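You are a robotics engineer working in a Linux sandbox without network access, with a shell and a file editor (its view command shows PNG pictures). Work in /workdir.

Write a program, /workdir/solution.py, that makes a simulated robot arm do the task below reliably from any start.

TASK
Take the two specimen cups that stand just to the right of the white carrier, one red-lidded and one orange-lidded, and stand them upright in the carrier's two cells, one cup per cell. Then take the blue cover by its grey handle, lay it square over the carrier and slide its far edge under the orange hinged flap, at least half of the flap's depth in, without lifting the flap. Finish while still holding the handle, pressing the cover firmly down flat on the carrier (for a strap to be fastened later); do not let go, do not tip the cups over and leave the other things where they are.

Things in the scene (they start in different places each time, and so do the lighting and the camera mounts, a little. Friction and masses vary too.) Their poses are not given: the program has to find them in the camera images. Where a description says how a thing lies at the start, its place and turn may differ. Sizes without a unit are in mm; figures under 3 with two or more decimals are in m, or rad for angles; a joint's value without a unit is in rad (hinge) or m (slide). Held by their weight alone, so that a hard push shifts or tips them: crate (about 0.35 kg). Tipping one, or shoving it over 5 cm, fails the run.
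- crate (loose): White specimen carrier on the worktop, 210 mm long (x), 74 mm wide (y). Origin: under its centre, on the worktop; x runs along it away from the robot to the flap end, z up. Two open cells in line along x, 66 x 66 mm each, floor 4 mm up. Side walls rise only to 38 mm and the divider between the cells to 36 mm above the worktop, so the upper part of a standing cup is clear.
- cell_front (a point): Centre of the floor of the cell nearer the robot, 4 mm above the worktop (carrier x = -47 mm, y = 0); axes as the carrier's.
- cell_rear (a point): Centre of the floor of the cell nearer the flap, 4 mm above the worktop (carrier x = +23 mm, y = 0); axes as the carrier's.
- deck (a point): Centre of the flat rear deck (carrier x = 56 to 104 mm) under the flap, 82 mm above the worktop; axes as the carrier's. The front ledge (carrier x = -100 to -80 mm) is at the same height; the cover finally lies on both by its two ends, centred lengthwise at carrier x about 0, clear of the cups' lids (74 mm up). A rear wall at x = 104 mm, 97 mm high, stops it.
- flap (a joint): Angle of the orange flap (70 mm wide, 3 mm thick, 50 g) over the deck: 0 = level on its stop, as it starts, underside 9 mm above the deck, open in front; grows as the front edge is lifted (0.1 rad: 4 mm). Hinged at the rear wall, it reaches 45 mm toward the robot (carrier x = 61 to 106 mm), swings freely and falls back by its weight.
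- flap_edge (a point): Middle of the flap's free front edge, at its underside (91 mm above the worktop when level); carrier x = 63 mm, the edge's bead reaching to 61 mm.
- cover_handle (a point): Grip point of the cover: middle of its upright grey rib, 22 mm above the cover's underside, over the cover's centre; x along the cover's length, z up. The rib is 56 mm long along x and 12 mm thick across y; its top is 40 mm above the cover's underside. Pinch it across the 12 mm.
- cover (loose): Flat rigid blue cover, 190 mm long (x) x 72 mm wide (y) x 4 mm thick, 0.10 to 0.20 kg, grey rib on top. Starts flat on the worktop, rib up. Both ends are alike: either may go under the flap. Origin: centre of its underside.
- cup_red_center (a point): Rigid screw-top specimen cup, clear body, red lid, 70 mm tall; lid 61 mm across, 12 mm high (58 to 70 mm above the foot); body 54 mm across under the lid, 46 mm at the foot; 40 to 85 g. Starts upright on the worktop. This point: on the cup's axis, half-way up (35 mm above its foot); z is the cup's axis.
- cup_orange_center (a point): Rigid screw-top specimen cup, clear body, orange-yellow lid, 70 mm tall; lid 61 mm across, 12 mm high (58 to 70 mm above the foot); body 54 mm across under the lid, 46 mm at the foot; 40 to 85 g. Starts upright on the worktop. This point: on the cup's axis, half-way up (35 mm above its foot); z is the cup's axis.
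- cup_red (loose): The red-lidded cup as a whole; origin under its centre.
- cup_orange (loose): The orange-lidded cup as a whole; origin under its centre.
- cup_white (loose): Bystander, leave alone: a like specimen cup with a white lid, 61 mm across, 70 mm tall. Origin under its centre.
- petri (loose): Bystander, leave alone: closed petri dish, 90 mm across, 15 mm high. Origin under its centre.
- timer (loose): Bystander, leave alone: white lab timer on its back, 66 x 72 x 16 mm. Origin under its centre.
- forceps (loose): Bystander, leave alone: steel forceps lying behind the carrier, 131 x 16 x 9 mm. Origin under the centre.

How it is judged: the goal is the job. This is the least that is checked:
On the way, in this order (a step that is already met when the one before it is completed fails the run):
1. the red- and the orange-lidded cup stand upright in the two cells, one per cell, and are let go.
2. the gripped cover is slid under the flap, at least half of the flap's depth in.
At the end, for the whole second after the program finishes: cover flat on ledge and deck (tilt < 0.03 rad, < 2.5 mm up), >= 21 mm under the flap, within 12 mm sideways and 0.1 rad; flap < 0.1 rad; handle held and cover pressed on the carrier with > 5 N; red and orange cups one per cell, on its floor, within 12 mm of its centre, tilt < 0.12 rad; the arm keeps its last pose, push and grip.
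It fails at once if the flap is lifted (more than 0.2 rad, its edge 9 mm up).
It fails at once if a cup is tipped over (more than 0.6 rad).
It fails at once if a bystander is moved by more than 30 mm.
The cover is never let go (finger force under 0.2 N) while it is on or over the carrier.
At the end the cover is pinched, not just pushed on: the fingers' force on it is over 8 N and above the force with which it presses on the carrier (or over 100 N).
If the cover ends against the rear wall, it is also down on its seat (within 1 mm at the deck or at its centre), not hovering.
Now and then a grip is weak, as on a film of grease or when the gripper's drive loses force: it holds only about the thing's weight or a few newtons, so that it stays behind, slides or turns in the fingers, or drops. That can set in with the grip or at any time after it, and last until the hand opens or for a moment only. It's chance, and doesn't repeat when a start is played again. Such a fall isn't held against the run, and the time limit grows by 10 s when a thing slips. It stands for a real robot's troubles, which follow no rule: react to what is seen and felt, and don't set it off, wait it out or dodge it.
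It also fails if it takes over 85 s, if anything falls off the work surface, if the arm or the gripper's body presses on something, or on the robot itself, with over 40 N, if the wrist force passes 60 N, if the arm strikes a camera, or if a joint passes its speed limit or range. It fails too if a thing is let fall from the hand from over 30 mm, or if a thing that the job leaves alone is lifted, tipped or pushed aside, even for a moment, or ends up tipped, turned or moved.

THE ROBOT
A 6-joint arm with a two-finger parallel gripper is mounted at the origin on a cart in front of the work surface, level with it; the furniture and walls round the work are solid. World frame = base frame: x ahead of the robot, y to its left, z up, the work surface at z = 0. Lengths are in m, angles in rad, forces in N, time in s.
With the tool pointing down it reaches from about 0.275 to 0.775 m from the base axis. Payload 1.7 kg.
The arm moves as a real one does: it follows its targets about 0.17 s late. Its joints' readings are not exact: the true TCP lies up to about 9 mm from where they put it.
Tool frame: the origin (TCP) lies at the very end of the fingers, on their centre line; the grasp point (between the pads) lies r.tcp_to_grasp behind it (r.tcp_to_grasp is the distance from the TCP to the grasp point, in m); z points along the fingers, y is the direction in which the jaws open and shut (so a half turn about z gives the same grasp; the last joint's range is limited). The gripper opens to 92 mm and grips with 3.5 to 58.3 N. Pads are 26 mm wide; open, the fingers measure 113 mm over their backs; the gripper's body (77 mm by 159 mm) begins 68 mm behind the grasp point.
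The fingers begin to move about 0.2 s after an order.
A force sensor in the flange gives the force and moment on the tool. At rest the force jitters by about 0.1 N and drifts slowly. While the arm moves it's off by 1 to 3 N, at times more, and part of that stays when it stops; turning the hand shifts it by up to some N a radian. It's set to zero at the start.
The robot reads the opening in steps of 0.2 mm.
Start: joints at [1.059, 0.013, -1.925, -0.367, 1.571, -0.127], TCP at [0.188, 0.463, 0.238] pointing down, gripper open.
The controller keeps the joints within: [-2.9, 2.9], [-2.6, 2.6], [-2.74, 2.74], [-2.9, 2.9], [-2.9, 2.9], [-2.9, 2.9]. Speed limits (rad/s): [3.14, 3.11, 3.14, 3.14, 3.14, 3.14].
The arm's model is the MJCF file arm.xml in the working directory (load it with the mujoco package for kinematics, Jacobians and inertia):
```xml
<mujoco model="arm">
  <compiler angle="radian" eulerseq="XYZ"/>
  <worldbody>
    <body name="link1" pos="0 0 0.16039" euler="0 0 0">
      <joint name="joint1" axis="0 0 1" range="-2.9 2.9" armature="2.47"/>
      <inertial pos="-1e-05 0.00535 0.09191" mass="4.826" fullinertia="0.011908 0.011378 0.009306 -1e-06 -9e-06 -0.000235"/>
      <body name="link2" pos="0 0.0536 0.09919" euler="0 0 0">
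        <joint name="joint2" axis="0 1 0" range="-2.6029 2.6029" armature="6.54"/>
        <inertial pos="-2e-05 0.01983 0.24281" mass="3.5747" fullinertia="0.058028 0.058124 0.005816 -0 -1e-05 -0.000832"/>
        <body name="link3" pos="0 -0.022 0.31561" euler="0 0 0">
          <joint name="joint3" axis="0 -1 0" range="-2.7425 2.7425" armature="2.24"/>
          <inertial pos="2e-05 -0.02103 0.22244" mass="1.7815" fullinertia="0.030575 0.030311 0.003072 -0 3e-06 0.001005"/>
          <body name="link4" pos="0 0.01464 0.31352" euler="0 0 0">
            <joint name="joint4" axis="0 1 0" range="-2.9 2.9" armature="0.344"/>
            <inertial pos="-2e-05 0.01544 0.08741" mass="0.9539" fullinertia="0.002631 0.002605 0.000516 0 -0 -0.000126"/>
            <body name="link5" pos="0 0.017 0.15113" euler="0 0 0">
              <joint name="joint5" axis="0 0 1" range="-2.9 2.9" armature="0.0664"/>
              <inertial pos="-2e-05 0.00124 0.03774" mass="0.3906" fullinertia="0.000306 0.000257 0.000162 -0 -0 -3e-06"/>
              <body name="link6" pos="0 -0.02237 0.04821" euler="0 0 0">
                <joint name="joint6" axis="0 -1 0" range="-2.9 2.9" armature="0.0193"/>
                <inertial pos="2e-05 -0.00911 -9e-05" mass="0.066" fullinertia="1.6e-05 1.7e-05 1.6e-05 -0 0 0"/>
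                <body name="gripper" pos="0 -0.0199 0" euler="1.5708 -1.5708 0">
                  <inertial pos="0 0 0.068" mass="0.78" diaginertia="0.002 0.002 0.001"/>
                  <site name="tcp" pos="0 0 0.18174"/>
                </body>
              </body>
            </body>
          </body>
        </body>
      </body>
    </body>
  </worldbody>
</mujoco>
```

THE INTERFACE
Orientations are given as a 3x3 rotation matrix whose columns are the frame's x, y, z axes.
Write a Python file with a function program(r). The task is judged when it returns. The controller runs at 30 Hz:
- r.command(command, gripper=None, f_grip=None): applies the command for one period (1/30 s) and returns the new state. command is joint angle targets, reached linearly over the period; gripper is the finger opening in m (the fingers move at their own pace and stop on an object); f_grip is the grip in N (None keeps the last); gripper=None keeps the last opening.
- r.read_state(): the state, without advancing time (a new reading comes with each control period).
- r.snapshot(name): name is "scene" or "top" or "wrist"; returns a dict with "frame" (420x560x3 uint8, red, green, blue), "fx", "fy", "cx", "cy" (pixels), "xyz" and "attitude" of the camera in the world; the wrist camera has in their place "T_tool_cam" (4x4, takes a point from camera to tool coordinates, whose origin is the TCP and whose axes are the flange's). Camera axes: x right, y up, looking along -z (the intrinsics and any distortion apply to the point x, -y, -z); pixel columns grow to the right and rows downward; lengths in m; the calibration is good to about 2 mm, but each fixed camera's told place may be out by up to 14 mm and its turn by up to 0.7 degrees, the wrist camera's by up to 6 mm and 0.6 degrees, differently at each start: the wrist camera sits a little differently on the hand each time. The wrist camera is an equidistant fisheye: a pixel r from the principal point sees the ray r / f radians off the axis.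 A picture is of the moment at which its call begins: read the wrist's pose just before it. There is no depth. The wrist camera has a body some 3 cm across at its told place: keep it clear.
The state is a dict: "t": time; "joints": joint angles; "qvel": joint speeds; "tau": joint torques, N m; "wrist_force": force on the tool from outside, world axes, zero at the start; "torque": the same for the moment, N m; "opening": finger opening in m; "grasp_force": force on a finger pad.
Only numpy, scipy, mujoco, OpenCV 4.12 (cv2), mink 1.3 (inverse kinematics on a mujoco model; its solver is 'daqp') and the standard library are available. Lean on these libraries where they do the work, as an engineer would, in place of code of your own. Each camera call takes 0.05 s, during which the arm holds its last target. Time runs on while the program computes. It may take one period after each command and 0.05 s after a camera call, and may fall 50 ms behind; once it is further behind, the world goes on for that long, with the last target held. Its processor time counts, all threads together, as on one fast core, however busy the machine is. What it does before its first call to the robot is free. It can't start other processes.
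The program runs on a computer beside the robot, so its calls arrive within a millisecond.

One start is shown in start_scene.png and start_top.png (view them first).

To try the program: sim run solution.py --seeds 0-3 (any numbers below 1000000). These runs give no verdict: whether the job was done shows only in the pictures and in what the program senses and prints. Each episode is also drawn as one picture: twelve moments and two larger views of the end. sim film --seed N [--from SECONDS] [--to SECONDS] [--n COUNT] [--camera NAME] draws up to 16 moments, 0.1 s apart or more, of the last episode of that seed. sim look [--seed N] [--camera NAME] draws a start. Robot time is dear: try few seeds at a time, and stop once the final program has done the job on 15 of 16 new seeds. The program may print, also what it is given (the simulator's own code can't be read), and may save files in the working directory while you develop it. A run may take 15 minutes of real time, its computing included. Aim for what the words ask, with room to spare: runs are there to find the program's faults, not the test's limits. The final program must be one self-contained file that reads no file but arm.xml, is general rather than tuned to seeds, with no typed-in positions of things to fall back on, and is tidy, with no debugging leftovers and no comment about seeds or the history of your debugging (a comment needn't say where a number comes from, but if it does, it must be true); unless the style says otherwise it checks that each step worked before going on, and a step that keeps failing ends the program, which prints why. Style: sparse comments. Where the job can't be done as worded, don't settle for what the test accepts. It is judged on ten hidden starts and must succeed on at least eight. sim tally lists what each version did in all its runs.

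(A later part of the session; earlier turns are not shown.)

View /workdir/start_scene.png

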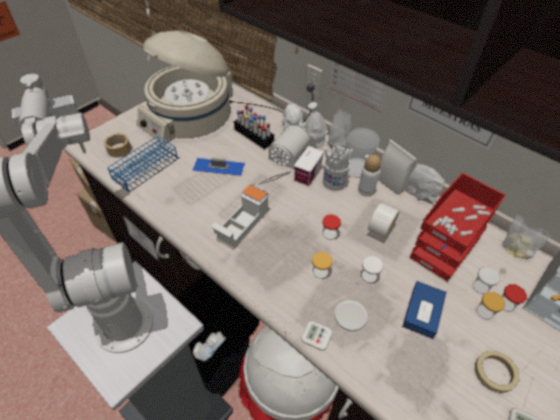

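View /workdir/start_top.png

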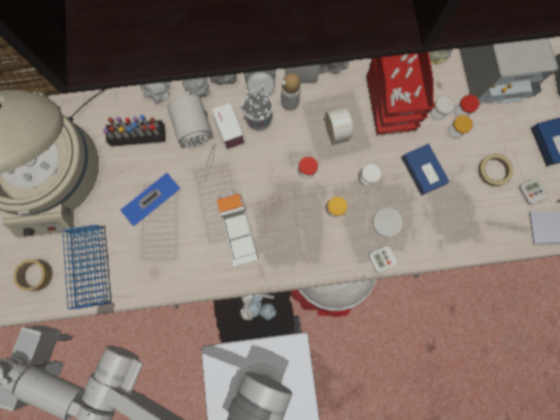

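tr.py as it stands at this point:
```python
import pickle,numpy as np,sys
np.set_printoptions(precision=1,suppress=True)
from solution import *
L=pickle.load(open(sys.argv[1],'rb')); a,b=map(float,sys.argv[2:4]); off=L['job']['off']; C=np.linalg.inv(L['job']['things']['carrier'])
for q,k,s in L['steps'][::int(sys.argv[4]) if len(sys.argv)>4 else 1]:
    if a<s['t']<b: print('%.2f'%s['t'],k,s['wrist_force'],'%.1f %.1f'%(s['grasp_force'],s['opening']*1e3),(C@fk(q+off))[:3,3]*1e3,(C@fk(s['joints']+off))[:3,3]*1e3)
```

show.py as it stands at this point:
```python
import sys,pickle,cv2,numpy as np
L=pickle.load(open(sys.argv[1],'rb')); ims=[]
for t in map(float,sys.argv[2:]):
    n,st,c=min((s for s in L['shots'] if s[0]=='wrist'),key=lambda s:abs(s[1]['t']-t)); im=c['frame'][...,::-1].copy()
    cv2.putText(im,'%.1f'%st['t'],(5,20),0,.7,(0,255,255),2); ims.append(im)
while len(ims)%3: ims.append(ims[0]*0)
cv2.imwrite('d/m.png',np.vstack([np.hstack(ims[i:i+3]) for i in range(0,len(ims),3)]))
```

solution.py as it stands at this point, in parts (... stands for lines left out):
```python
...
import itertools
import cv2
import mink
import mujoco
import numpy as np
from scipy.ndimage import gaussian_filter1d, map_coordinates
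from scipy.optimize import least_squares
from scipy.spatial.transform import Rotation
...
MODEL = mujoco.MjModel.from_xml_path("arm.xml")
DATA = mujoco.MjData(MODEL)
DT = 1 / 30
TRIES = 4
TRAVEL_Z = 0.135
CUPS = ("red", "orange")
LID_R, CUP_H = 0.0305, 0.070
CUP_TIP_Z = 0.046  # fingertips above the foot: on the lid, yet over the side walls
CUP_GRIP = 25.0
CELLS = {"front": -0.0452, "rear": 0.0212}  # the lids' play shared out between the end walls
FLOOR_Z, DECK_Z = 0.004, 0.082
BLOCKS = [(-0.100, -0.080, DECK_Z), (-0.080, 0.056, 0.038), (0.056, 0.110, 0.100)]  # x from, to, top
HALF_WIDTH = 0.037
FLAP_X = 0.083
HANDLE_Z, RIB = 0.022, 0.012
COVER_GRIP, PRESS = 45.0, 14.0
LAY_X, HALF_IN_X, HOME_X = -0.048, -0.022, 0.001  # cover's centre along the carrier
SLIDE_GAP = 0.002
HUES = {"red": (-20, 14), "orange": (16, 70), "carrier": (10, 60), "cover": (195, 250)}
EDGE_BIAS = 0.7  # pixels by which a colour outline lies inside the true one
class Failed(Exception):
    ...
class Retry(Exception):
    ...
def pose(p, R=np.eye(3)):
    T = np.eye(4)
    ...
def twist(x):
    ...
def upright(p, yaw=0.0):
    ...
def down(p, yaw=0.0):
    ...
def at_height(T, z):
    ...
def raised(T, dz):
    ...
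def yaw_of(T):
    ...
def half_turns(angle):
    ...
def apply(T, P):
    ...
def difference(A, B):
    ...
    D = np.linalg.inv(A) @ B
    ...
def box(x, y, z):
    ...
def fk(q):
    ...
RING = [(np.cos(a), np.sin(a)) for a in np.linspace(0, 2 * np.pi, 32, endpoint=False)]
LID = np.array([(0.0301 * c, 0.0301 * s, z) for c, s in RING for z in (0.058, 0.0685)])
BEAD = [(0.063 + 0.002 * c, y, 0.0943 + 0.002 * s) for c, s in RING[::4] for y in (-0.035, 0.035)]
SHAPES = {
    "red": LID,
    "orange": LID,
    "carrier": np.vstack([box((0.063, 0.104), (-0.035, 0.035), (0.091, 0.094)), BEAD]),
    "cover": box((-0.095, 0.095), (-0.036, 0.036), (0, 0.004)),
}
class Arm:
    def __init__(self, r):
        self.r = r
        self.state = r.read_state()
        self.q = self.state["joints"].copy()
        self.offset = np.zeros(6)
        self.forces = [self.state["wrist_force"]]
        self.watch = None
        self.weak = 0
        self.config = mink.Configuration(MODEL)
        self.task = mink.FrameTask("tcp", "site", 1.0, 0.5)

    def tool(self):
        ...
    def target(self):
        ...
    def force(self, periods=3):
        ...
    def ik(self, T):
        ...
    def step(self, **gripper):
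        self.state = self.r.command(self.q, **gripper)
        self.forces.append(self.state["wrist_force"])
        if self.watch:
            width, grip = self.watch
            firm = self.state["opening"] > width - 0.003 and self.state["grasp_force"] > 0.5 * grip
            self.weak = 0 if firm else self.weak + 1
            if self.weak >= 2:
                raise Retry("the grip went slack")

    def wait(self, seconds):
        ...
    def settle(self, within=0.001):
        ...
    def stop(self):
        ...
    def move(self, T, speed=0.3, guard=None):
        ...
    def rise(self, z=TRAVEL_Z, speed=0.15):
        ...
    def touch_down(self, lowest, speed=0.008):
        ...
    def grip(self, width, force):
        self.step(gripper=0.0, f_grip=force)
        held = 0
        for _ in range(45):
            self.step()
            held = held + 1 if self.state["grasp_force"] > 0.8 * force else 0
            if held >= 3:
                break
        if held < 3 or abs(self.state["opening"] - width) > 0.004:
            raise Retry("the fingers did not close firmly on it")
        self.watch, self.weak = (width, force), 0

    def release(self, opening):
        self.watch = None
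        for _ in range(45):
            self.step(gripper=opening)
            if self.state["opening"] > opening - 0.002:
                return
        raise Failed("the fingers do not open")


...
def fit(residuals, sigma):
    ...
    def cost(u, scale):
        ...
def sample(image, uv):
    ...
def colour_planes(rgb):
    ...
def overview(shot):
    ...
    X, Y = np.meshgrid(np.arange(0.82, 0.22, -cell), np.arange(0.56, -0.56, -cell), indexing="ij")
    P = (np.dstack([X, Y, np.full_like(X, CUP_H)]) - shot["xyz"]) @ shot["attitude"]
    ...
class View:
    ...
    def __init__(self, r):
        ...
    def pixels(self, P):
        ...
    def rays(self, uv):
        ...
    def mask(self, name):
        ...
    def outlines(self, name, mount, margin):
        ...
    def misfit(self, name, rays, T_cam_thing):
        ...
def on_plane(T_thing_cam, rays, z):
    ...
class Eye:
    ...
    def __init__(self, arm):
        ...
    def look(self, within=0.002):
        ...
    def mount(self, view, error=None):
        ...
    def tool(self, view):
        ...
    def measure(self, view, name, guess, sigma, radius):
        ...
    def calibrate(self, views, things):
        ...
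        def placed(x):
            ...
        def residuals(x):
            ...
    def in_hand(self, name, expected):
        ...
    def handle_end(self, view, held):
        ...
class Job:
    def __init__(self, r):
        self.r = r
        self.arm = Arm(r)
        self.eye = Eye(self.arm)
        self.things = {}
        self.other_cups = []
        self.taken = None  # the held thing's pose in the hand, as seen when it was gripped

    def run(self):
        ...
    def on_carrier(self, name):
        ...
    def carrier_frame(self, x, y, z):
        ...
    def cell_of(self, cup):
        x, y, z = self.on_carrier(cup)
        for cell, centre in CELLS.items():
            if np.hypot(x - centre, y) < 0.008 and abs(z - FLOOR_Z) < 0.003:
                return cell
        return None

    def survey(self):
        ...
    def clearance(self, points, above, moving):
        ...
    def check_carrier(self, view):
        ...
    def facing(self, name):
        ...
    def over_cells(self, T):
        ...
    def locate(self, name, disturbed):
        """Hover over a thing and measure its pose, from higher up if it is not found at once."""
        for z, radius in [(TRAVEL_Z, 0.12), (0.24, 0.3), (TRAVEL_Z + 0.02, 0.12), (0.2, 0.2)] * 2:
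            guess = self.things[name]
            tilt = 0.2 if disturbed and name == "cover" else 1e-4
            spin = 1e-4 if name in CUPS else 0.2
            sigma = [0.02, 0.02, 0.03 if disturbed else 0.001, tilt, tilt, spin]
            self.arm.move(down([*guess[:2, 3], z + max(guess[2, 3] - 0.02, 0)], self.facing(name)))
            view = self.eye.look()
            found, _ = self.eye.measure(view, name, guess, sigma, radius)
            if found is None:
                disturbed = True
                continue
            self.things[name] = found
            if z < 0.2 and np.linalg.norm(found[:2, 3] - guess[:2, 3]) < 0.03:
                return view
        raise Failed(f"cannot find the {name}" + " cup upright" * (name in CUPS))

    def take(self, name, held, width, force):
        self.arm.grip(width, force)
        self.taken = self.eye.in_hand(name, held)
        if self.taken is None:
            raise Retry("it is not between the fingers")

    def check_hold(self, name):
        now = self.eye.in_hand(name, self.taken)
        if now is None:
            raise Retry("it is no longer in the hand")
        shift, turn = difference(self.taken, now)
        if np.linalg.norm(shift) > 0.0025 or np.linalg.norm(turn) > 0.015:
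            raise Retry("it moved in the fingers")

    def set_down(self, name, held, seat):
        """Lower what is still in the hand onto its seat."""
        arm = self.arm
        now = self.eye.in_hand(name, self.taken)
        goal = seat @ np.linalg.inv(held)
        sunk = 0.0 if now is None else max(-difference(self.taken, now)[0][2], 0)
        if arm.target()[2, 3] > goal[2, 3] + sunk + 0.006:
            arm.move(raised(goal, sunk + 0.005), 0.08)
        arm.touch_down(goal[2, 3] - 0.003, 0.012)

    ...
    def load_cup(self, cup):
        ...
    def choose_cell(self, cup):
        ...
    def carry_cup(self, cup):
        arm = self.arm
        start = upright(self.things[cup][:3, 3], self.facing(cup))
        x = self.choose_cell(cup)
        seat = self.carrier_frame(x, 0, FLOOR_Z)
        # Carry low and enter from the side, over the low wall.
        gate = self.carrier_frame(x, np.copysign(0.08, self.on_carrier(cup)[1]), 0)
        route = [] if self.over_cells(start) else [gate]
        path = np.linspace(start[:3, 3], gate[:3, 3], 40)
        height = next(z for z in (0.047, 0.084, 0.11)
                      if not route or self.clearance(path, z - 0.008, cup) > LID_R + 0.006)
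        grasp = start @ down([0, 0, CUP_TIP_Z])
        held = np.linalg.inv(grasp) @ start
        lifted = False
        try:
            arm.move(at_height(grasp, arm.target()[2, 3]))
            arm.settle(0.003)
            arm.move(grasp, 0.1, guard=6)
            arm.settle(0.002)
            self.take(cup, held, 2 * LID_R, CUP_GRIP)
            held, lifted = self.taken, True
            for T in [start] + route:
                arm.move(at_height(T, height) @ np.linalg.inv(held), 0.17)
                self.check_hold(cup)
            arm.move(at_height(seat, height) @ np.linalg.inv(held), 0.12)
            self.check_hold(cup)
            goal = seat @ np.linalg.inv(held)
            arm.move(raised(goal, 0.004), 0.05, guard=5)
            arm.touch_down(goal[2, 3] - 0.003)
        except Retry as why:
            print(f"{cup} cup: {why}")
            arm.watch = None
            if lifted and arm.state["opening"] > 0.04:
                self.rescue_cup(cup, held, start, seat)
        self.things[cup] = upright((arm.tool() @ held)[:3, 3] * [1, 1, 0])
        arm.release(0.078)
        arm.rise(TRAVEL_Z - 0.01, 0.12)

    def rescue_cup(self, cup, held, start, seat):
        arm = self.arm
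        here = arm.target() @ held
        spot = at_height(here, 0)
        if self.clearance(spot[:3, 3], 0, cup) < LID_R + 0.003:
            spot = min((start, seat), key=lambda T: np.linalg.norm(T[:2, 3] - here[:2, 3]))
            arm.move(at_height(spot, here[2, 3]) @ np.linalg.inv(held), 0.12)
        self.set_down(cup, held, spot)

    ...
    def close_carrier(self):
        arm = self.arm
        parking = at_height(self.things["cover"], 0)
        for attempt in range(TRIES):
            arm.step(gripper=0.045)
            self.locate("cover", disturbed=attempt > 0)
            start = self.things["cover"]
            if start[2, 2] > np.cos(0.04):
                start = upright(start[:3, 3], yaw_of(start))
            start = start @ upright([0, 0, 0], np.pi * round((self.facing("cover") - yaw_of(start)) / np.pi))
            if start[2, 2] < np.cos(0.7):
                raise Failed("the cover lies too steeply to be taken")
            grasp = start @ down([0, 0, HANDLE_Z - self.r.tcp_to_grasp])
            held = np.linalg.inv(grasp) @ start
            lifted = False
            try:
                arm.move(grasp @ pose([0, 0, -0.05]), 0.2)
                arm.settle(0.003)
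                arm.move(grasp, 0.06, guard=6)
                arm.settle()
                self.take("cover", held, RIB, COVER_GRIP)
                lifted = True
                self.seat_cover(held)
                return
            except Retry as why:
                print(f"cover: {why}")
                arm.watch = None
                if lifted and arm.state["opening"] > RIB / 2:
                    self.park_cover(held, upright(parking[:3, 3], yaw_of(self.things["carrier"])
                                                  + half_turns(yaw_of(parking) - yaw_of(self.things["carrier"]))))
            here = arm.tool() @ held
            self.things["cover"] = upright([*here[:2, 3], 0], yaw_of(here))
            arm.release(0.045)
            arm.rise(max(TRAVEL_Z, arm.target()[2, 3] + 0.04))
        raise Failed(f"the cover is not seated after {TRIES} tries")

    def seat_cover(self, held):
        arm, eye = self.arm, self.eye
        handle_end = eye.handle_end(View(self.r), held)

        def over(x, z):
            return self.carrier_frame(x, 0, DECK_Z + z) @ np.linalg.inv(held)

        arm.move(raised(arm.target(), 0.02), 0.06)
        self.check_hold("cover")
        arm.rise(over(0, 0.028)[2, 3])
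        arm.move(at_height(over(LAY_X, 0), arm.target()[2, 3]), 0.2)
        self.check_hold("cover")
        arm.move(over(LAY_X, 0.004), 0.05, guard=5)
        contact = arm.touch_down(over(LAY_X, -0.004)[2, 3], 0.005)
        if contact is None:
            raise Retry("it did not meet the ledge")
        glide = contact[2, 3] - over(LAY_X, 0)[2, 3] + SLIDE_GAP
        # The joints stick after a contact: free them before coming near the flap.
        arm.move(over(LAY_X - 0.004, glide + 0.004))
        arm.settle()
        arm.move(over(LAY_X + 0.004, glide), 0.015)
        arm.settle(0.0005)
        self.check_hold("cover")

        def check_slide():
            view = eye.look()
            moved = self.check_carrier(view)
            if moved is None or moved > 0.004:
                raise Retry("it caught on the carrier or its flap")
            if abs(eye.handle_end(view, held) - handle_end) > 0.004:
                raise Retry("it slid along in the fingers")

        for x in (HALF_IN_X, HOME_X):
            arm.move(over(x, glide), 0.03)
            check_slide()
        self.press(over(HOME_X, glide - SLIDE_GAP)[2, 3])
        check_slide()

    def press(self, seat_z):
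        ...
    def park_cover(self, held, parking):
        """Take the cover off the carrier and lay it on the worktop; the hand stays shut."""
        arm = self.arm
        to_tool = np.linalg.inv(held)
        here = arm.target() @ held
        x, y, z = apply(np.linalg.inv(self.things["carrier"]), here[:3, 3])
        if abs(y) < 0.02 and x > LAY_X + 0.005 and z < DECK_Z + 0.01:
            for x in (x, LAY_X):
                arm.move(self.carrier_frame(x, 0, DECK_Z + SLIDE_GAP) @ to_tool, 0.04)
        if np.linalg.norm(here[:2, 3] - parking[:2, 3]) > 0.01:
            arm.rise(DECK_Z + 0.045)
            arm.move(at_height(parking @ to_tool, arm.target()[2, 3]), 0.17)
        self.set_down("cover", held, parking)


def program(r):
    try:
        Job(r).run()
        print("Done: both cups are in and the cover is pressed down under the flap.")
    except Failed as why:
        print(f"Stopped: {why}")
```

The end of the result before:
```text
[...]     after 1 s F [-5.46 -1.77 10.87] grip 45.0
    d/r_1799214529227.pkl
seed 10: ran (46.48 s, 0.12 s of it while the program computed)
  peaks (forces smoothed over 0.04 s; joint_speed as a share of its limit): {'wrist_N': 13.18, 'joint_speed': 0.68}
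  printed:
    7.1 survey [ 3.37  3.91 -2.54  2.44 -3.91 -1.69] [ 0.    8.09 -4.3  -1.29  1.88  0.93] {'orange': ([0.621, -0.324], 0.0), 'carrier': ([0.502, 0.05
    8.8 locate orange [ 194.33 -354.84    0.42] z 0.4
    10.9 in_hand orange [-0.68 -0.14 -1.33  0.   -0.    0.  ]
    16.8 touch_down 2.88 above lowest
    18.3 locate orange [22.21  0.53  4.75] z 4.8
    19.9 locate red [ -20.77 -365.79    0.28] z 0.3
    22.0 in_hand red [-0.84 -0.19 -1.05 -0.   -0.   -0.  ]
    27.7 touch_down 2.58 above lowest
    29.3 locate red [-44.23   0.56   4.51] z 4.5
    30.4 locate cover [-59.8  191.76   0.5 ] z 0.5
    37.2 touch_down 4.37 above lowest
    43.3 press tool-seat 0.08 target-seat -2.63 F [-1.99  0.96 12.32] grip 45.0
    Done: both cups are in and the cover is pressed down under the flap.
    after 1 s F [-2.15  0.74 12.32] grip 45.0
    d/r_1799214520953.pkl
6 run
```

```bash
cd /workdir; python3 tr.py d/r_1799214448043.pkl 24.4 26.3 2; echo; python3 tr.py d/r_1799214529227.pkl 15.7 17.3 2; echo; python3 tr.py d/r_1799214529227.pkl 26 27 1;echo; python3 tr.py d/r_1799214529227.pkl 38.2 42 3; grep "in_hand cover" d/log1.txt; python3 show.py d/r_1799214529227.pkl 9.1 11.2 20.6 26.9 29.8 46
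```

View /workdir/d/m.png

```text
24.43 {} [ 1.5 -4.4 -0.7] 12.6 61.0 [-45.2  -0.3  58.5] [-45.2  -0.4  67.9]
24.50 {} [ 2.1 -4.2 -0.8] 12.6 61.0 [-45.2  -0.3  55.9] [-45.3  -0.3  63.4]
24.57 {} [ 2.3 -4.3 -0.7] 12.6 61.0 [-45.2  -0.3  54.6] [-45.4  -0.3  59.6]
24.63 {} [ 2.1 -3.2 -0.4] 12.6 61.0 [-45.2  -0.3  54.4] [-45.5  -0.3  56.8]
24.70 {} [ 1.8 -4.5 -0.3] 12.6 61.0 [-45.2  -0.3  54.4] [-45.5  -0.3  55.2]
24.77 {} [ 1.3 -4.2 -0.2] 12.6 61.0 [-45.2  -0.3  54.4] [-45.3  -0.3  54.7]
24.83 {} [ 1.2 -4.1  0.2] 12.6 61.0 [-45.2  -0.3  54.4] [-45.1  -0.3  54.7]
24.90 {} [ 1.7 -4.3  0.1] 12.6 61.0 [-45.2  -0.3  54.2] [-45.   -0.3  54.9]
24.97 {} [ 2.  -4.5  0.2] 12.6 61.0 [-45.2  -0.3  53.6] [-44.9  -0.3  55. ]
25.03 {} [ 1.5 -4.2  0.3] 12.6 61.0 [-45.2  -0.3  53.1] [-44.8  -0.3  54.8]
25.10 {} [ 2.5 -3.8  0.3] 12.6 61.0 [-45.2  -0.3  52.6] [-44.9  -0.3  54.2]
25.17 {} [ 2.1 -3.3  0.2] 12.6 61.0 [-45.2  -0.3  52. ] [-45.1  -0.3  53.5]
25.23 {} [ 1.6 -3.6  0.6] 12.6 61.0 [-45.2  -0.3  51.5] [-45.2  -0.3  52.8]
25.30 {} [ 1.7 -3.7  0.9] 12.6 61.0 [-45.2  -0.3  51. ] [-45.2  -0.3  52.2]
25.37 {} [ 2.1 -3.3  0.8] 12.6 61.0 [-45.2  -0.3  50.4] [-45.2  -0.3  51.7]
25.43 {} [ 2.1 -3.1  0.5] 12.6 61.0 [-45.2  -0.3  49.9] [-45.2  -0.3  51.2]
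25.50 {} [ 2.  -3.7  0.4] 12.6 61.0 [-45.2  -0.3  49.4] [-45.2  -0.3  50.6]
25.57 {} [ 2.8 -3.7  1.9] 12.6 61.0 [-45.2  -0.3  48.8] [-45.   -0.3  50.2]
25.63 {} [ 2.  -3.9  1.5] 12.6 61.0 [-45.2  -0.3  48.3] [-44.9  -0.3  49.9]
25.70 {} [ 2.1 -3.6  2.1] 12.6 61.0 [-45.2  -0.3  47.8] [-44.9  -0.3  49.4]
25.77 {} [ 2.5 -4.5  1.8] 12.6 61.0 [-45.2  -0.3  47.4] [-44.9  -0.3  48.9]
25.83 {} [ 2.8 -4.5  1.9] 12.6 61.0 [-45.2  -0.3  47.4] [-44.9  -0.3  48.3]
25.90 {} [ 2.3 -4.2  1.7] 12.6 61.0 [-45.2  -0.3  47.4] [-44.9  -0.3  47.9]
25.97 {'gripper': 0.078} [ 2.2 -4.7  1.7] 12.6 61.0 [-45.2  -0.3  47.4] [-45.   -0.3  47.7]
26.03 {'gripper': 0.078} [ 2.1 -4.4  1.8] 12.6 61.0 [-45.2  -0.3  47.4] [-45.   -0.3  47.6]
26.10 {'gripper': 0.078} [ 2.2 -4.7  1.5] 12.6 61.0 [-45.2  -0.3  47.4] [-45.1  -0.3  47.5]
26.17 {'gripper': 0.078} [ 2.2 -4.  -0.1] 0.0 69.9 [-45.2  -0.3  47.4] [-45.2  -0.3  47.4]
26.23 {'gripper': 0.078} [ 2.2 -3.9  0.2] 0.0 76.0 [-45.2  -0.3  47.4] [-45.3  -0.3  47.3]

15.73 {} [-1.7 -1.5 -0.8] 13.2 61.0 [21.4 -0.2 54.8] [21.2 -0.1 59.9]
15.80 {} [-2.2 -2.  -0.9] 13.2 61.0 [21.5 -0.2 54.6] [21.1 -0.1 57.1]
15.87 {} [-2.  -1.7 -1. ] 13.2 61.0 [21.5 -0.2 54.6] [21.1 -0.1 55.4]
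15.93 {} [-1.9 -1.9 -1.2] 13.2 61.0 [21.5 -0.2 54.6] [21.3 -0.1 54.9]
16.00 {} [-2.  -1.9 -0.5] 13.2 61.0 [21.5 -0.2 54.6] [21.5 -0.2 54.9]
16.07 {} [-2.3 -2.3 -0.8] 13.2 61.0 [21.5 -0.2 54.3] [21.6 -0.2 55. ]
16.13 {} [-2.2 -2.1 -1. ] 13.2 61.0 [21.5 -0.2 53.8] [21.6 -0.2 55.1]
16.20 {} [-2.6 -2.2 -0.9] 13.2 61.0 [21.5 -0.2 53.3] [21.7 -0.2 54.9]
16.27 {} [-2.4 -2.  -0.6] 13.2 61.0 [21.5 -0.2 52.7] [21.7 -0.2 54.4]
16.33 {} [-2.5 -2.2 -0.9] 13.2 61.0 [21.5 -0.2 52.2] [21.6 -0.2 53.7]
16.40 {} [-2.4 -2.5 -0.5] 13.2 61.0 [21.5 -0.2 51.7] [21.5 -0.2 53. ]
16.47 {} [-2.4 -2.  -0.9] 13.2 61.0 [21.5 -0.2 51.1] [21.4 -0.2 52.3]
16.53 {} [-2.7 -2.5 -1. ] 13.2 61.0 [21.5 -0.2 50.6] [21.4 -0.1 51.8]
16.60 {} [-2.3 -2.7 -1.4] 13.2 61.0 [21.5 -0.2 50.1] [21.5 -0.2 51.3]
16.67 {} [-2.5 -2.7 -1.2] 13.2 61.0 [21.5 -0.2 49.5] [21.5 -0.2 50.8]
16.73 {} [-2.8 -2.7 -1.1] 13.2 61.0 [21.5 -0.2 49. ] [21.5 -0.2 50.3]
16.80 {} [-2.9 -2.7  0.8] 13.2 61.0 [21.5 -0.2 48.5] [21.6 -0.2 49.9]
16.87 {} [-2.4 -2.4  0.6] 13.2 61.0 [21.5 -0.2 47.9] [21.7 -0.2 49.5]
16.93 {} [-2.  -2.7  0.6] 13.2 61.0 [21.5 -0.2 47.6] [21.7 -0.2 49. ]
17.00 {} [-2.6 -2.8  0.4] 13.2 61.0 [21.5 -0.2 47.6] [21.7 -0.2 48.5]
17.07 {} [-2.6 -2.5  0.5] 13.2 61.0 [21.5 -0.2 47.6] [21.6 -0.2 48. ]
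17.13 {'gripper': 0.078} [-2.3 -2.9  0.7] 13.2 61.0 [21.5 -0.2 47.6] [21.6 -0.2 47.8]
17.20 {'gripper': 0.078} [-2.2 -2.5  0.4] 13.2 61.0 [21.5 -0.2 47.6] [21.6 -0.2 47.8]
17.27 {'gripper': 0.078} [-2.4 -2.6  0.3] 13.2 61.0 [21.5 -0.2 47.6] [21.6 -0.2 47.7]

26.02 {} [-3.  -3.2 -1.6] 25.0 60.7 [-44.9 -75.7  93.7] [-45.2 -80.3  93.8]
26.05 {} [-2.7 -3.1 -1.4] 14.0 61.0 [-44.9 -72.5  93.7] [-45.1 -80.   93.8]
26.08 {} [-2.7 -2.5 -1.4] 5.0 61.2 [-44.9 -68.4  93.7] [-44.9 -79.3  93.8]
26.12 {} [-2.1 -3.3 -1.6] 3.6 61.2 [-44.9 -63.6  93.7] [-44.6 -78.1  93.8]
26.15 {} [-2.2 -3.8 -0.7] 3.4 61.2 [-44.9 -63.   93.7] [-44.3 -76.2  93.5]
26.18 {} [-1.5 -2.9 -0.3] 25.0 61.0 [-44.9 -61.2  93.7] [-44.4 -73.4  92.8]
26.22 {} [-1.8 -2.4 -1.3] 25.0 61.0 [-44.9 -58.3  93.7] [-44.8 -70.4  92. ]
26.25 {} [-2.5 -1.7 -1.7] 25.0 61.0 [-44.9 -54.3  93.7] [-45.2 -67.5  91.4]
26.28 {} [-2.3 -2.  -1.3] 25.0 61.0 [-44.9 -49.5  93.7] [-45.4 -64.7  91.2]
26.32 {} [-1.6 -3.  -1.2] 25.0 61.0 [-44.9 -44.   93.7] [-45.5 -61.9  91.3]
26.35 {} [-1.8 -2.5 -1. ] 25.0 61.0 [-44.9 -38.1  93.7] [-45.4 -58.8  91.6]
26.38 {} [-1.9 -2.9 -1.7] 25.0 61.0 [-44.9 -31.9  93.7] [-45.3 -55.2  92. ]
26.42 {} [-2.  -3.1 -1.6] 25.0 61.0 [-44.9 -25.7  93.7] [-45.1 -50.9  92.4]
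26.45 {} [-1.5 -3.1 -0.9] 25.0 61.0 [-44.9 -19.7  93.7] [-44.9 -46.1  92.7]
26.48 {} [-1.9 -2.  -0.6] 25.0 61.0 [-44.9 -14.2  93.7] [-44.8 -40.8  93. ]
26.52 {} [-2.2 -3.4 -0. ] 25.0 61.0 [-44.9  -9.4  93.7] [-44.8 -35.2  93.2]
26.55 {} [-2.  -3.  -0.5] 25.0 61.0 [-44.9  -5.5  93.7] [-44.8 -29.5  93.3]
26.58 {} [-2.8 -1.8 -1.4] 25.0 61.0 [-44.9  -2.5  93.7] [-44.8 -23.9  93.4]
26.62 {} [-3.1 -1.2 -1.3] 25.0 61.0 [-44.9  -0.7  93.7] [-44.9 -18.6  93.4]
26.65 {} [-2.  -2.1 -1.7] 25.0 61.0 [-44.9  -0.1  93.7] [-44.9 -13.8  93.5]
26.68 {} [-2.  -2.2 -1.3] 25.0 61.0 [-44.9  -0.1  93.7] [-44.9  -9.7  93.5]
26.72 {} [-2.7 -1.5 -1.7] 25.0 61.0 [-44.9  -0.1  93.7] [-44.9  -6.4  93.6]
26.75 {} [-3.2 -1.4 -2.1] 25.0 61.0 [-44.9  -0.1  93.7] [-44.9  -4.1  93.6]
26.78 {} [-2.9 -1.6 -1. ] 25.0 61.0 [-44.9  -0.1  93.7] [-44.8  -2.6  93.7]
26.82 {} [-2.2 -2.1 -1. ] 25.0 61.0 [-44.9  -0.1  93.7] [-44.8  -1.6  93.7]
26.85 {} [-2.4 -1.4 -1.1] 25.0 61.0 [-44.9  -0.1  93.7] [-44.8  -1.1  93.7]
26.88 {} [-2.3 -1.8 -1.1] 25.0 61.0 [-44.9  -0.1  93.7] [-44.7  -0.8  93.7]
26.97 {} [-2.5 -2.1 -1. ] 25.0 61.0 [-44.9  -0.1  93.1] [-44.8  -0.6  93.6]

38.27 {} [-3.3 -2.1  3.2] 45.0 11.9 [-48.5   0.   93.3] [-47.5  -0.1  92.6]
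38.37 {} [-1.4 -2.3  3.7] 45.0 11.9 [-50.3   0.   96.2] [-47.6  -0.1  92.6]
38.47 {} [-2.1 -2.3 -3. ] 45.0 11.9 [-51.9   0.   98.5] [-49.4   0.1  92.6]
38.57 {} [-2.2 -2.5 -2.7] 45.0 11.9 [-52.    0.   98.6] [-52.    0.3  94.5]
38.67 {} [-2.2 -1.9 -2.6] 45.0 11.9 [-52.    0.   98.6] [-52.    0.1  97.4]
38.77 {} [-2.3 -2.5 -2.6] 45.0 11.9 [-51.9   0.   98.6] [-52.    0.   98.3]
38.87 {} [-2.  -2.1 -2.8] 45.0 11.9 [-51.1   0.   98.2] [-52.1   0.1  98.2]
38.97 {} [-2.1 -2.1 -2.8] 45.0 11.9 [-49.4   0.   97.3] [-52.1   0.1  98.2]
39.07 {} [-2.4 -2.  -2.2] 45.0 11.9 [-47.3   0.   96.3] [-51.2  -0.2  98.6]
39.17 {} [-1.8 -2.4 -1.8] 45.0 11.9 [-45.4   0.   95.4] [-48.9  -0.8  98.1]
39.27 {} [-2.1 -2.5 -2.6] 45.0 11.9 [-44.2   0.   94.8] [-47.1  -1.3  96.3]
39.37 {} [-1.9 -2.9 -2.5] 45.0 11.9 [-44.    0.   94.6] [-46.   -1.6  94.7]
39.47 {} [-2.6 -2.1 -2. ] 45.0 11.9 [-44.    0.   94.6] [-45.2  -1.3  94.2]
39.57 {} [-2.5 -2.1 -2.1] 45.0 11.9 [-44.    0.   94.6] [-44.6  -0.8  94.4]
39.67 {} [-2.6 -2.5 -2. ] 45.0 11.9 [-44.    0.   94.6] [-44.3  -0.4  94.6]
39.82 {} [-2.8 -2.2 -2.4] 45.0 11.9 [-43.6   0.   94.6] [-44.1  -0.1  94.8]
39.92 {} [-2.9 -2.5 -2.6] 45.0 11.9 [-41.5   0.   94.6] [-43.8  -0.   94.7]
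40.02 {} [-2.6 -2.2 -2.8] 45.0 11.9 [-38.1   0.   94.6] [-42.2  -0.1  95. ]
40.12 {} [-2.8 -3.1 -1.9] 45.0 11.9 [-33.8   0.   94.6] [-39.   -0.2  95.4]
40.22 {} [-2.9 -2.6 -2.2] 45.0 11.9 [-29.3   0.   94.6] [-35.5  -0.1  95.1]
40.32 {} [-3.1 -2.3 -1.8] 45.0 11.9 [-25.5   0.   94.6] [-31.4  -0.1  94.9]
40.42 {} [-2.9 -2.2 -1.6] 45.0 11.9 [-22.9   0.   94.6] [-27.5  -0.   94.7]
40.52 {} [-2.5 -2.4 -2.4] 45.0 11.9 [-22.    0.   94.6] [-24.4  -0.   94.7]
40.62 {} [-1.9 -2.1 -2. ] 45.0 11.9 [-22.    0.   94.6] [-22.7   0.   94.6]
40.77 {} [-2.1 -2.1 -2.8] 45.0 11.9 [-21.6   0.   94.6] [-22.2   0.   94.6]
40.87 {} [-2.2 -2.2 -3.3] 45.0 11.9 [-19.6   0.   94.6] [-21.9   0.1  94.7]
40.97 {} [-2.7 -3.4 -2.9] 45.0 11.9 [-16.3   0.   94.6] [-20.6   0.1  94.7]
41.07 {} [-2.8 -2.5 -2.3] 45.0 11.9 [-12.    0.   94.6] [-17.9   0.   94.8]
41.17 {} [-1.9 -2.7 -1.6] 45.0 11.9 [-7.5  0.  94.6] [-14.1   0.   94.7]
41.27 {} [-2.7 -2.1 -3.4] 45.0 11.9 [-3.5  0.  94.6] [-9.9 -0.  94.7]
41.37 {} [-3.  -2.9 -3.3] 45.0 11.9 [-0.5  0.  94.6] [-5.7  0.  94.6]
41.47 {} [-3.  -1.9 -2.2] 45.0 11.9 [ 0.9  0.  94.6] [-2.3  0.  94.6]
41.57 {} [-2.3 -1.5 -2.2] 45.0 11.9 [ 1.   0.  94.6] [-0.1  0.  94.5]
41.72 {} [-2.8 -1.9 -2.8] 45.0 11.9 [ 1.   0.  94.6] [ 0.7  0.1 94.5]
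41.82 {} [-2.5 -1.8 -2.6] 45.0 11.9 [ 1.   0.  94.6] [ 0.8  0.1 94.6]
41.92 {} [-2.7 -1.9 -2.5] 45.0 11.9 [ 1.   0.  94.5] [ 0.9  0.  94.7]
    30.6 in_hand cover [ 0.15  0.13 -0.97 -0.32  2.19 -2.85]
    31.3 in_hand cover [-0.02  0.    0.09 -0.11 -1.03  0.54]
    33.7 in_hand cover [ 0.    0.03  0.05  0.16 -1.89 -0.  ]
    37.5 in_hand cover [ 0.01  0.03  0.04 -0.08 -1.96  0.01]
    31.1 in_hand cover [-0.31  0.26 -0.74 -0.77 -1.17 -1.2 ]
    31.8 in_hand cover [ 0.01  0.01 -0.04 -0.44 -0.34  0.19]
    33.8 in_hand cover [ 0.05 -0.02 -0.12  0.51 -0.68  0.42]
    37.0 in_hand cover [ 0.07  0.01 -0.01  0.1   1.6  -0.13]
    30.2 in_hand cover [-0.16  0.14 -1.12 -0.84  3.23  1.99]
    30.9 in_hand cover [-0.    0.   -0.07 -0.88 -1.49  0.03]
    33.1 in_hand cover [ 0.02  0.03 -0.14 -0.94 -3.48 -0.63]
    36.8 in_hand cover [ 0.05  0.05 -0.07 -1.01 -2.71 -0.87]
    31.3 in_hand cover [-0.65  0.19 -0.99 -0.53 -2.28 -1.62]
    32.0 in_hand cover [ 0.02 -0.01 -0.   -0.45  0.31 -0.13]
    34.0 in_hand cover [ 0.04 -0.01 -0.11  0.04 -2.77 -0.22]
    37.4 in_hand cover [ 0.09 -0.01 -0.16  0.33 -2.77 -0.41]
    33.5 in_hand cover [-0.53  0.07 -1.18 -1.18 -2.88 -1.64]
    34.2 in_hand cover [-0.01 -0.03 -0.05 -0.99 -1.34  1.  ]
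    36.4 in_hand cover [ 0.06  0.    0.11 -0.81 -0.02  0.85]
    39.7 in_hand cover [ 0.08 -0.05  0.   -0.16 -2.26  1.7 ]
    32.8 in_hand cover [-0.35  0.07 -0.81 -0.96  0.97  0.75]
    33.5 in_hand cover [-0.   -0.01  0.04 -0.91 -0.14  0.03]
    35.4 in_hand cover [-0.01 -0.   -0.24 -0.89 -4.2   0.24]
    39.0 in_hand cover [ 0.05  0.01 -0.21 -0.58 -3.7  -0.14]
```

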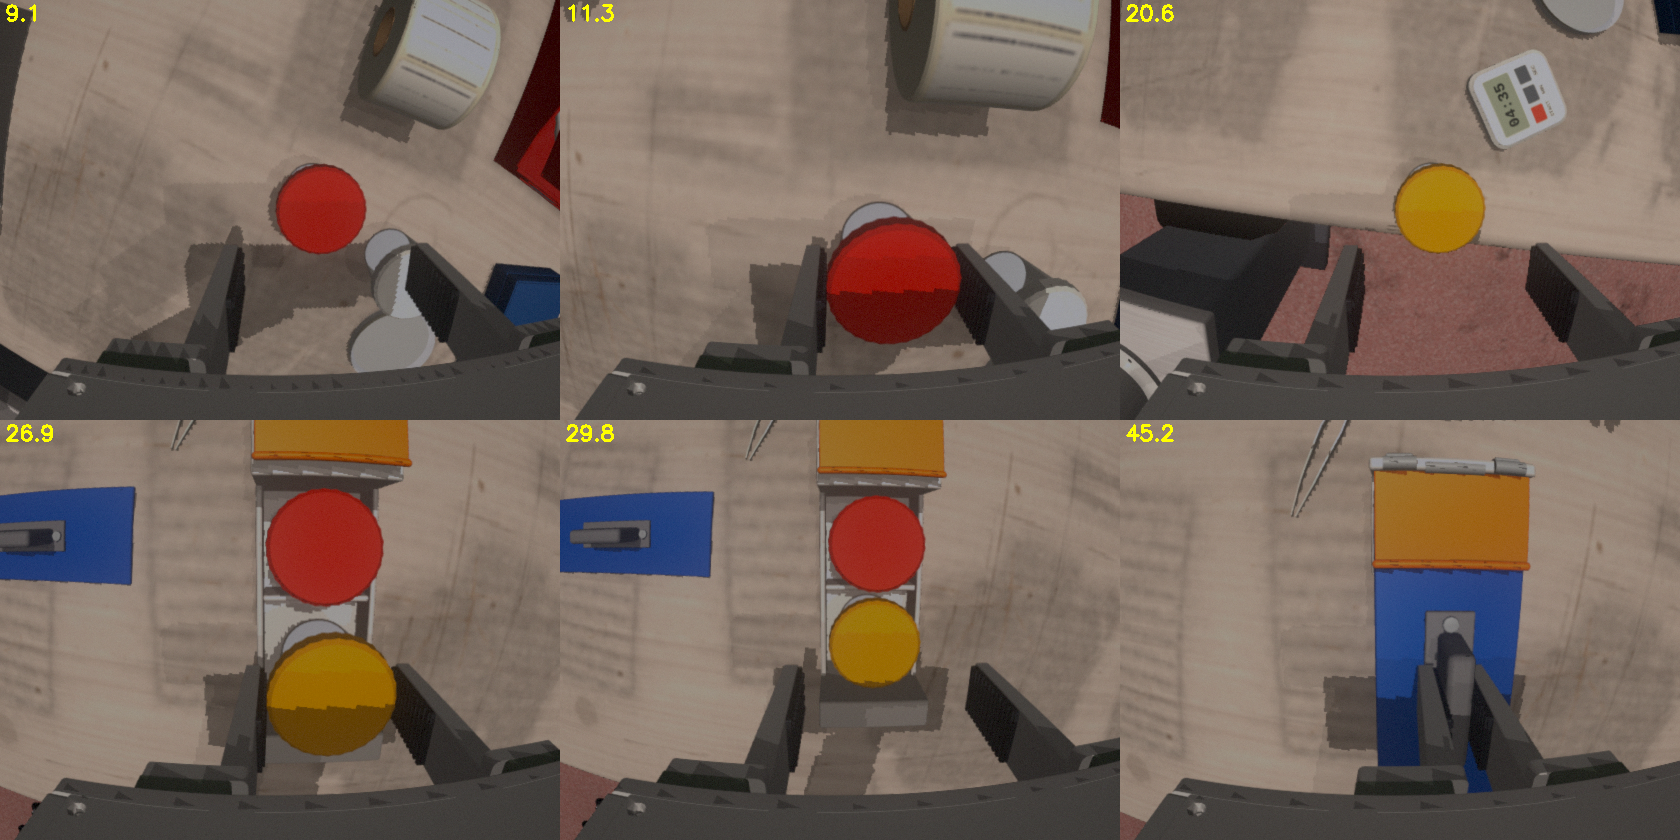

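```bash
cd /workdir; python3 - <<'E'
s=open('solution.py').read()
def rep(a,b):
    global s
    assert s.count(a)==1,a
    s=s.replace(a,b)
rep("""        self.watch = None
        self.weak = 0
""","""        self.watch = None  # least opening and pad force while something is held
        self.weak = 0
""")
rep("""            width, grip = self.watch
            firm = self.state["opening"] > width - 0.003 and self.state["grasp_force"] > 0.5 * grip
            self.weak = 0 if firm else self.weak + 1
            if self.weak >= 2:
                raise""","""            opening, force = self.watch
            firm = self.state["opening"] > opening and self.state["grasp_force"] >= force
            self.weak = 0 if firm else self.weak + 1
            if self.weak >= 2:
                self.stop()
                raise""")
rep("""self.watch, self.weak = (width, force), 0""","""self.watch, self.weak = (width - 0.003, 0.8 * force), 0""")
rep("abs(z - FLOOR_Z) < 0.003","abs(z - FLOOR_Z) < 0.005")
rep("""        for z, radius in [(TRAVEL_Z, 0.12), (0.24, 0.3), (TRAVEL_Z + 0.02, 0.12), (0.2, 0.2)] * 2:
            guess = self.things[name]
""","""        searches = [(TRAVEL_Z, 0.12), (0.24, 0.3), (TRAVEL_Z + 0.02, 0.12), (0.2, 0.2)] * 2
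        for z, radius in searches[1:] if disturbed and name == "cover" else searches:
            guess = self.things[name]
""")
a=s.index("    def set_down("); b=s.index("    # Cups")
s=s[:a]+'''    def sunk(self, name):
        """How far the held thing has slid down in the fingers; a full pad's hold if it is not seen."""
        now = self.eye.in_hand(name, self.taken)
        return 0.02 if now is None else max(-difference(self.taken, now)[0][2], 0)

    def set_down(self, name, goal):
        arm = self.arm
        near = raised(goal, self.sunk(name) + 0.005)
        if arm.target()[2, 3] > near[2, 3]:
            arm.move(near, 0.08)
        arm.touch_down(goal[2, 3] - 0.003, 0.012)

    def rescue(self, name, why, put_back):
        """After a fault, put down what is still in the hand, however weak the grip."""
        print(f"{name}: {why}")
        if self.arm.watch and self.taken is not None:
            self.arm.watch = (self.arm.watch[0] / 2, 0)
            try:
                put_back()
            except Retry:
                print(f"{name}: it fell from the hand")

'''+s[b:]
rep("""        self.arm.grip(width, force)
""","""        self.taken = None
        self.arm.grip(width, force)
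""")
rep("(0.047, 0.084, 0.11)","(0.05, 0.086, 0.112)")
rep("z - 0.008, cup)","z - 0.011, cup)")
rep("""        lifted = False
        try:
            arm.move(at_height(grasp""","""        try:
            arm.move(at_height(grasp""")
rep("held, lifted = self.taken, True","held = self.taken")
rep("""            print(f"{cup} cup: {why}")
            arm.watch = None
            if lifted and arm.state["opening"] > 0.04:
                self.rescue_cup(cup, held, start, seat)
""","""            self.rescue(cup, why, lambda: self.park_cup(cup, held, [start] + route, seat))
""")
a=s.index("    def rescue_cup("); b=s.index("    def seat_cover(")
s=s[:a]+'''    def park_cup(self, cup, held, stops, seat):
        """Finish the way into the cell if the foot is over the wall, else use the nearest free stop."""
        here = self.arm.target() @ held
        spot = seat
        if np.linalg.norm(here[:2, 3] - seat[:2, 3]) > 0.055:
            free = stops[:1] + [T for T in stops[1:] if self.clearance(T[:3, 3], 0, cup) > LID_R + 0.006]
            spot = min(free, key=lambda T: np.linalg.norm(T[:2, 3] - here[:2, 3]))
        self.arm.move(at_height(spot, here[2, 3]) @ np.linalg.inv(held), 0.12)
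        self.set_down(cup, spot @ np.linalg.inv(held))

    # Cover

    def close_carrier(self):
        arm = self.arm
        parking = None
        for attempt in range(TRIES):
            arm.step(gripper=0.045)
            view = self.locate("cover", disturbed=attempt > 0)
            if attempt:
                self.check_carrier(view)
            start = self.things["cover"]
            if start[2, 2] < np.cos(0.7):
                raise Failed("the cover lies too steeply to be taken")
            if start[2, 2] > np.cos(0.04):
                start = upright(start[:3, 3], yaw_of(start))
            if abs(self.facing("cover") - yaw_of(start)) > np.pi / 2:
                start = start @ upright([0, 0, 0], np.pi)
            if parking is None:
                parking = start
            grasp = start @ down([0, 0, HANDLE_Z - self.r.tcp_to_grasp])
            held = np.linalg.inv(grasp) @ start
            try:
                arm.move(grasp @ pose([0, 0, -0.05]), 0.2)
                arm.settle(0.003)
                arm.move(grasp, 0.06, guard=6)
                arm.settle()
                self.take("cover", held, RIB, COVER_GRIP)
                self.seat_cover(held)
                return
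            except Retry as why:
                self.rescue("cover", why, lambda: self.park_cover(held, parking))
            here = arm.tool() @ held
            self.things["cover"] = upright([*here[:2, 3], 0], yaw_of(here))
            arm.release(0.045)
            arm.rise(0.18)
        raise Failed(f"the cover is not seated after {TRIES} tries")

    def withdraw(self, held):
        """Pull the cover back along the carrier if its end may be under the flap."""
        arm = self.arm
        here = np.linalg.inv(self.things["carrier"]) @ arm.target() @ held
        x, y, z = here[:3, 3]
        if abs(y) < 0.04 and x > LAY_X + 0.005 and abs(z - DECK_Z) < 0.01:
            for x in (x, LAY_X):
                back = pose([x, y, DECK_Z + SLIDE_GAP], here[:3, :3])
                arm.move(self.things["carrier"] @ back @ np.linalg.inv(held), 0.04)
            arm.settle()

'''+s[b:]
rep("""        arm.move(raised(arm.target(), 0.02), 0.06)
""","""        self.withdraw(held)
        arm.move(raised(arm.target(), 0.02), 0.06)
""")
a=s.index("        to_tool = np.linalg.inv(held)"); b=s.index("def program(")
s=s[:a]+'''        goal = parking @ np.linalg.inv(held)
        self.withdraw(held)
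        if np.linalg.norm(arm.target()[:2, 3] - goal[:2, 3]) > 0.01:
            arm.rise(DECK_Z + 0.04 + self.sunk("cover"), 0.05)
            arm.move(at_height(goal, arm.target()[2, 3]), 0.17)
        self.set_down("cover", goal)


'''+s[b:]
open('solution.py','w').write(s)
E
cat > fault.py <<'E'

_F=dict(n=0,t0=None,done=False,on=False)
def _fault(st,k):
    if k.get('gripper')==0.0: _F['n']+=1; _F['t0']=st['t']
    if _F['on'] and (k.get('gripper') or 0)>0.02: _F['on']=False
    for i,(n,dt,mode) in enumerate(PLAN):
        if _F['n']==n and st['t']>_F['t0']+dt and i not in _F:
            _F[i]=1; print('%.1f INJECT'%st['t'],mode)
            if mode=='weak': return dict(f_grip=3.5)
            _F['close']=st['t']+0.2
            return dict(gripper=st['opening']+0.006)
    if _F.get('close') and st['t']>_F['close'] and not k:
        _F['close']=None; return dict(gripper=0.0)
    return k
E
mk(){ (cat solution.py devtail.py; echo "PLAN=$2"; cat fault.py) > $1; }
mk fa.py "[(1,2.3,'weak'),(4,10.3,'weak')]"; mk fb.py "[(1,1.9,'drop'),(4,3.2,'drop')]"; mk fc.py "[(3,4.2,'drop')]"
cat > filt.sh <<'E'
grep -v -e "in_hand.*\[ *-\?0\.[0-9]* *-\?0\.[0-9]* *-\?0\." -e handle_end -e "check_carrier 0\." -e drawn -e printed: | cut -c1-150
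E
sim run fa.py --seeds 11 | sh filt.sh; sim run fb.py --seeds 12 | sh filt.sh;  sim run fc.py --seeds 13 | sh filt.sh
```

```text
seed 11: ran (78.39 s, 0.11 s of it while the program computed)
  peaks (forces smoothed over 0.04 s; joint_speed as a share of its limit): {'wrist_N': 13.72, 'joint_speed': 0.68}
    7.1 survey [ 4.64 -0.78 -1.77  3.14  5.35  1.69] [-0.14  8.78 -3.72 -0.59  3.45  0.02] {'cover': ([0.581, 0.287], 0.75), 'carrier': ([0.492, 0.099
    8.9 locate red [ -16.27 -426.06   -0.47] z -0.5
    12.9 INJECT weak
    red: the grip went slack
    15.9 touch_down 2.97 above lowest
    17.5 locate red [ -15.72 -426.34   -0.85] z -0.9
    17.5 check_carrier None
    25.6 touch_down 2.42 above lowest
    27.2 locate red [-44.65   0.47   4.02] z 4.0
    29.3 locate orange [ 186.73 -457.93   -0.11] z -0.1
    31.4 in_hand orange [-0.54  0.41 -1.02  0.   -0.   -0.  ]
    37.9 touch_down 2.71 above lowest
    39.4 locate orange [21.61  0.47  3.94] z 3.9
    40.5 locate cover [ 42.52 203.79   0.49] z 0.5
    42.9 in_hand cover [-0.6   0.41 -1.17  0.1  -1.23 -0.63]
    47.4 touch_down 4.7 above lowest
    52.7 INJECT weak
    cover: the grip went slack
    59.1 touch_down 2.93 above lowest
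    62.4 locate cover [ 42.91 204.74   1.27] z 1.3
    62.4 check_carrier None
    64.8 in_hand cover [-0.61  0.41 -1.92  0.18 -0.95 -0.62]
    69.1 touch_down 5.47 above lowest
    75.2 press tool-seat -0.14 target-seat -2.69 F [-6.55  1.26 12.69] grip 45.0
    Done: both cups are in and the cover is pressed down under the flap.
    after 1 s F [-6.65  1.11 13.11] grip 45.0
    d/r_1799214780201.pkl
1 run
seed 12: ran (23.12 s, 0.06 s of it while the program computed)
  peaks (forces smoothed over 0.04 s; joint_speed as a share of its limit): {'wrist_N': 3.23, 'joint_speed': 0.68}
    7.2 survey [-1.33  0.71  3.74  0.05 -2.51 -0.08] [ 0.02  5.59 -6.23  1.36  0.33 -0.23] {'carrier': ([0.557, 0.054], -0.16), 'orange': ([0.552, -0.
    8.8 locate red [ -57.97 -367.6    -0.1 ] z -0.1
    12.4 INJECT drop
    red: the grip went slack
    red: it fell from the hand
    Stopped: cannot find the red cup upright
    after 1 s F [-0.04  1.76 -0.45] grip 0.0
    d/r_1799214819828.pkl
1 run
seed 13: ran (48.35 s, 0.17 s of it while the program computed)
  peaks (forces smoothed over 0.04 s; joint_speed as a share of its limit): {'wrist_N': 14.37, 'joint_speed': 0.68}
    7.2 survey [ 0.8  -1.95  3.68 -3.32  4.6   1.1 ] [-0.1   8.98 -2.99 -0.62  0.83 -0.14] {'carrier': ([0.469, 0.05], -0.12), 'red': ([0.474, -0.155]
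    8.4 locate red [  30.16 -203.35    0.3 ] z 0.3
    10.4 in_hand red [-0.59  0.2  -1.03  0.   -0.    0.  ]
    red: the grip went slack
    11.3 touch_down None above lowest
    12.9 locate red [  30.34 -203.12    0.8 ] z 0.8
    14.9 in_hand red [-0.65  0.13 -1.47  0.   -0.    0.  ]
    19.7 touch_down 2.67 above lowest
    21.3 locate red [22.02  0.33  4.34] z 4.3
    22.8 locate orange [  25.9  -329.68    0.18] z 0.2
    25.2 in_hand orange [-0.51  0.18 -1.1   0.   -0.   -0.  ]
    29.0 INJECT drop
    orange: the grip went slack
    orange: it fell from the hand
    31.1 locate orange [-41.25   1.22   4.68] z 4.7
    32.3 locate cover [-98.56 243.77   0.36] z 0.4
    39.4 touch_down 4.43 above lowest
    45.1 press tool-seat -0.00 target-seat -2.58 F [-2.38  2.36 12.89] grip 45.0
    Done: both cups are in and the cover is pressed down under the flap.
    after 1 s F [-2.01  2.47 12.94] grip 45.0
    d/r_1799214897043.pkl
1 run
```

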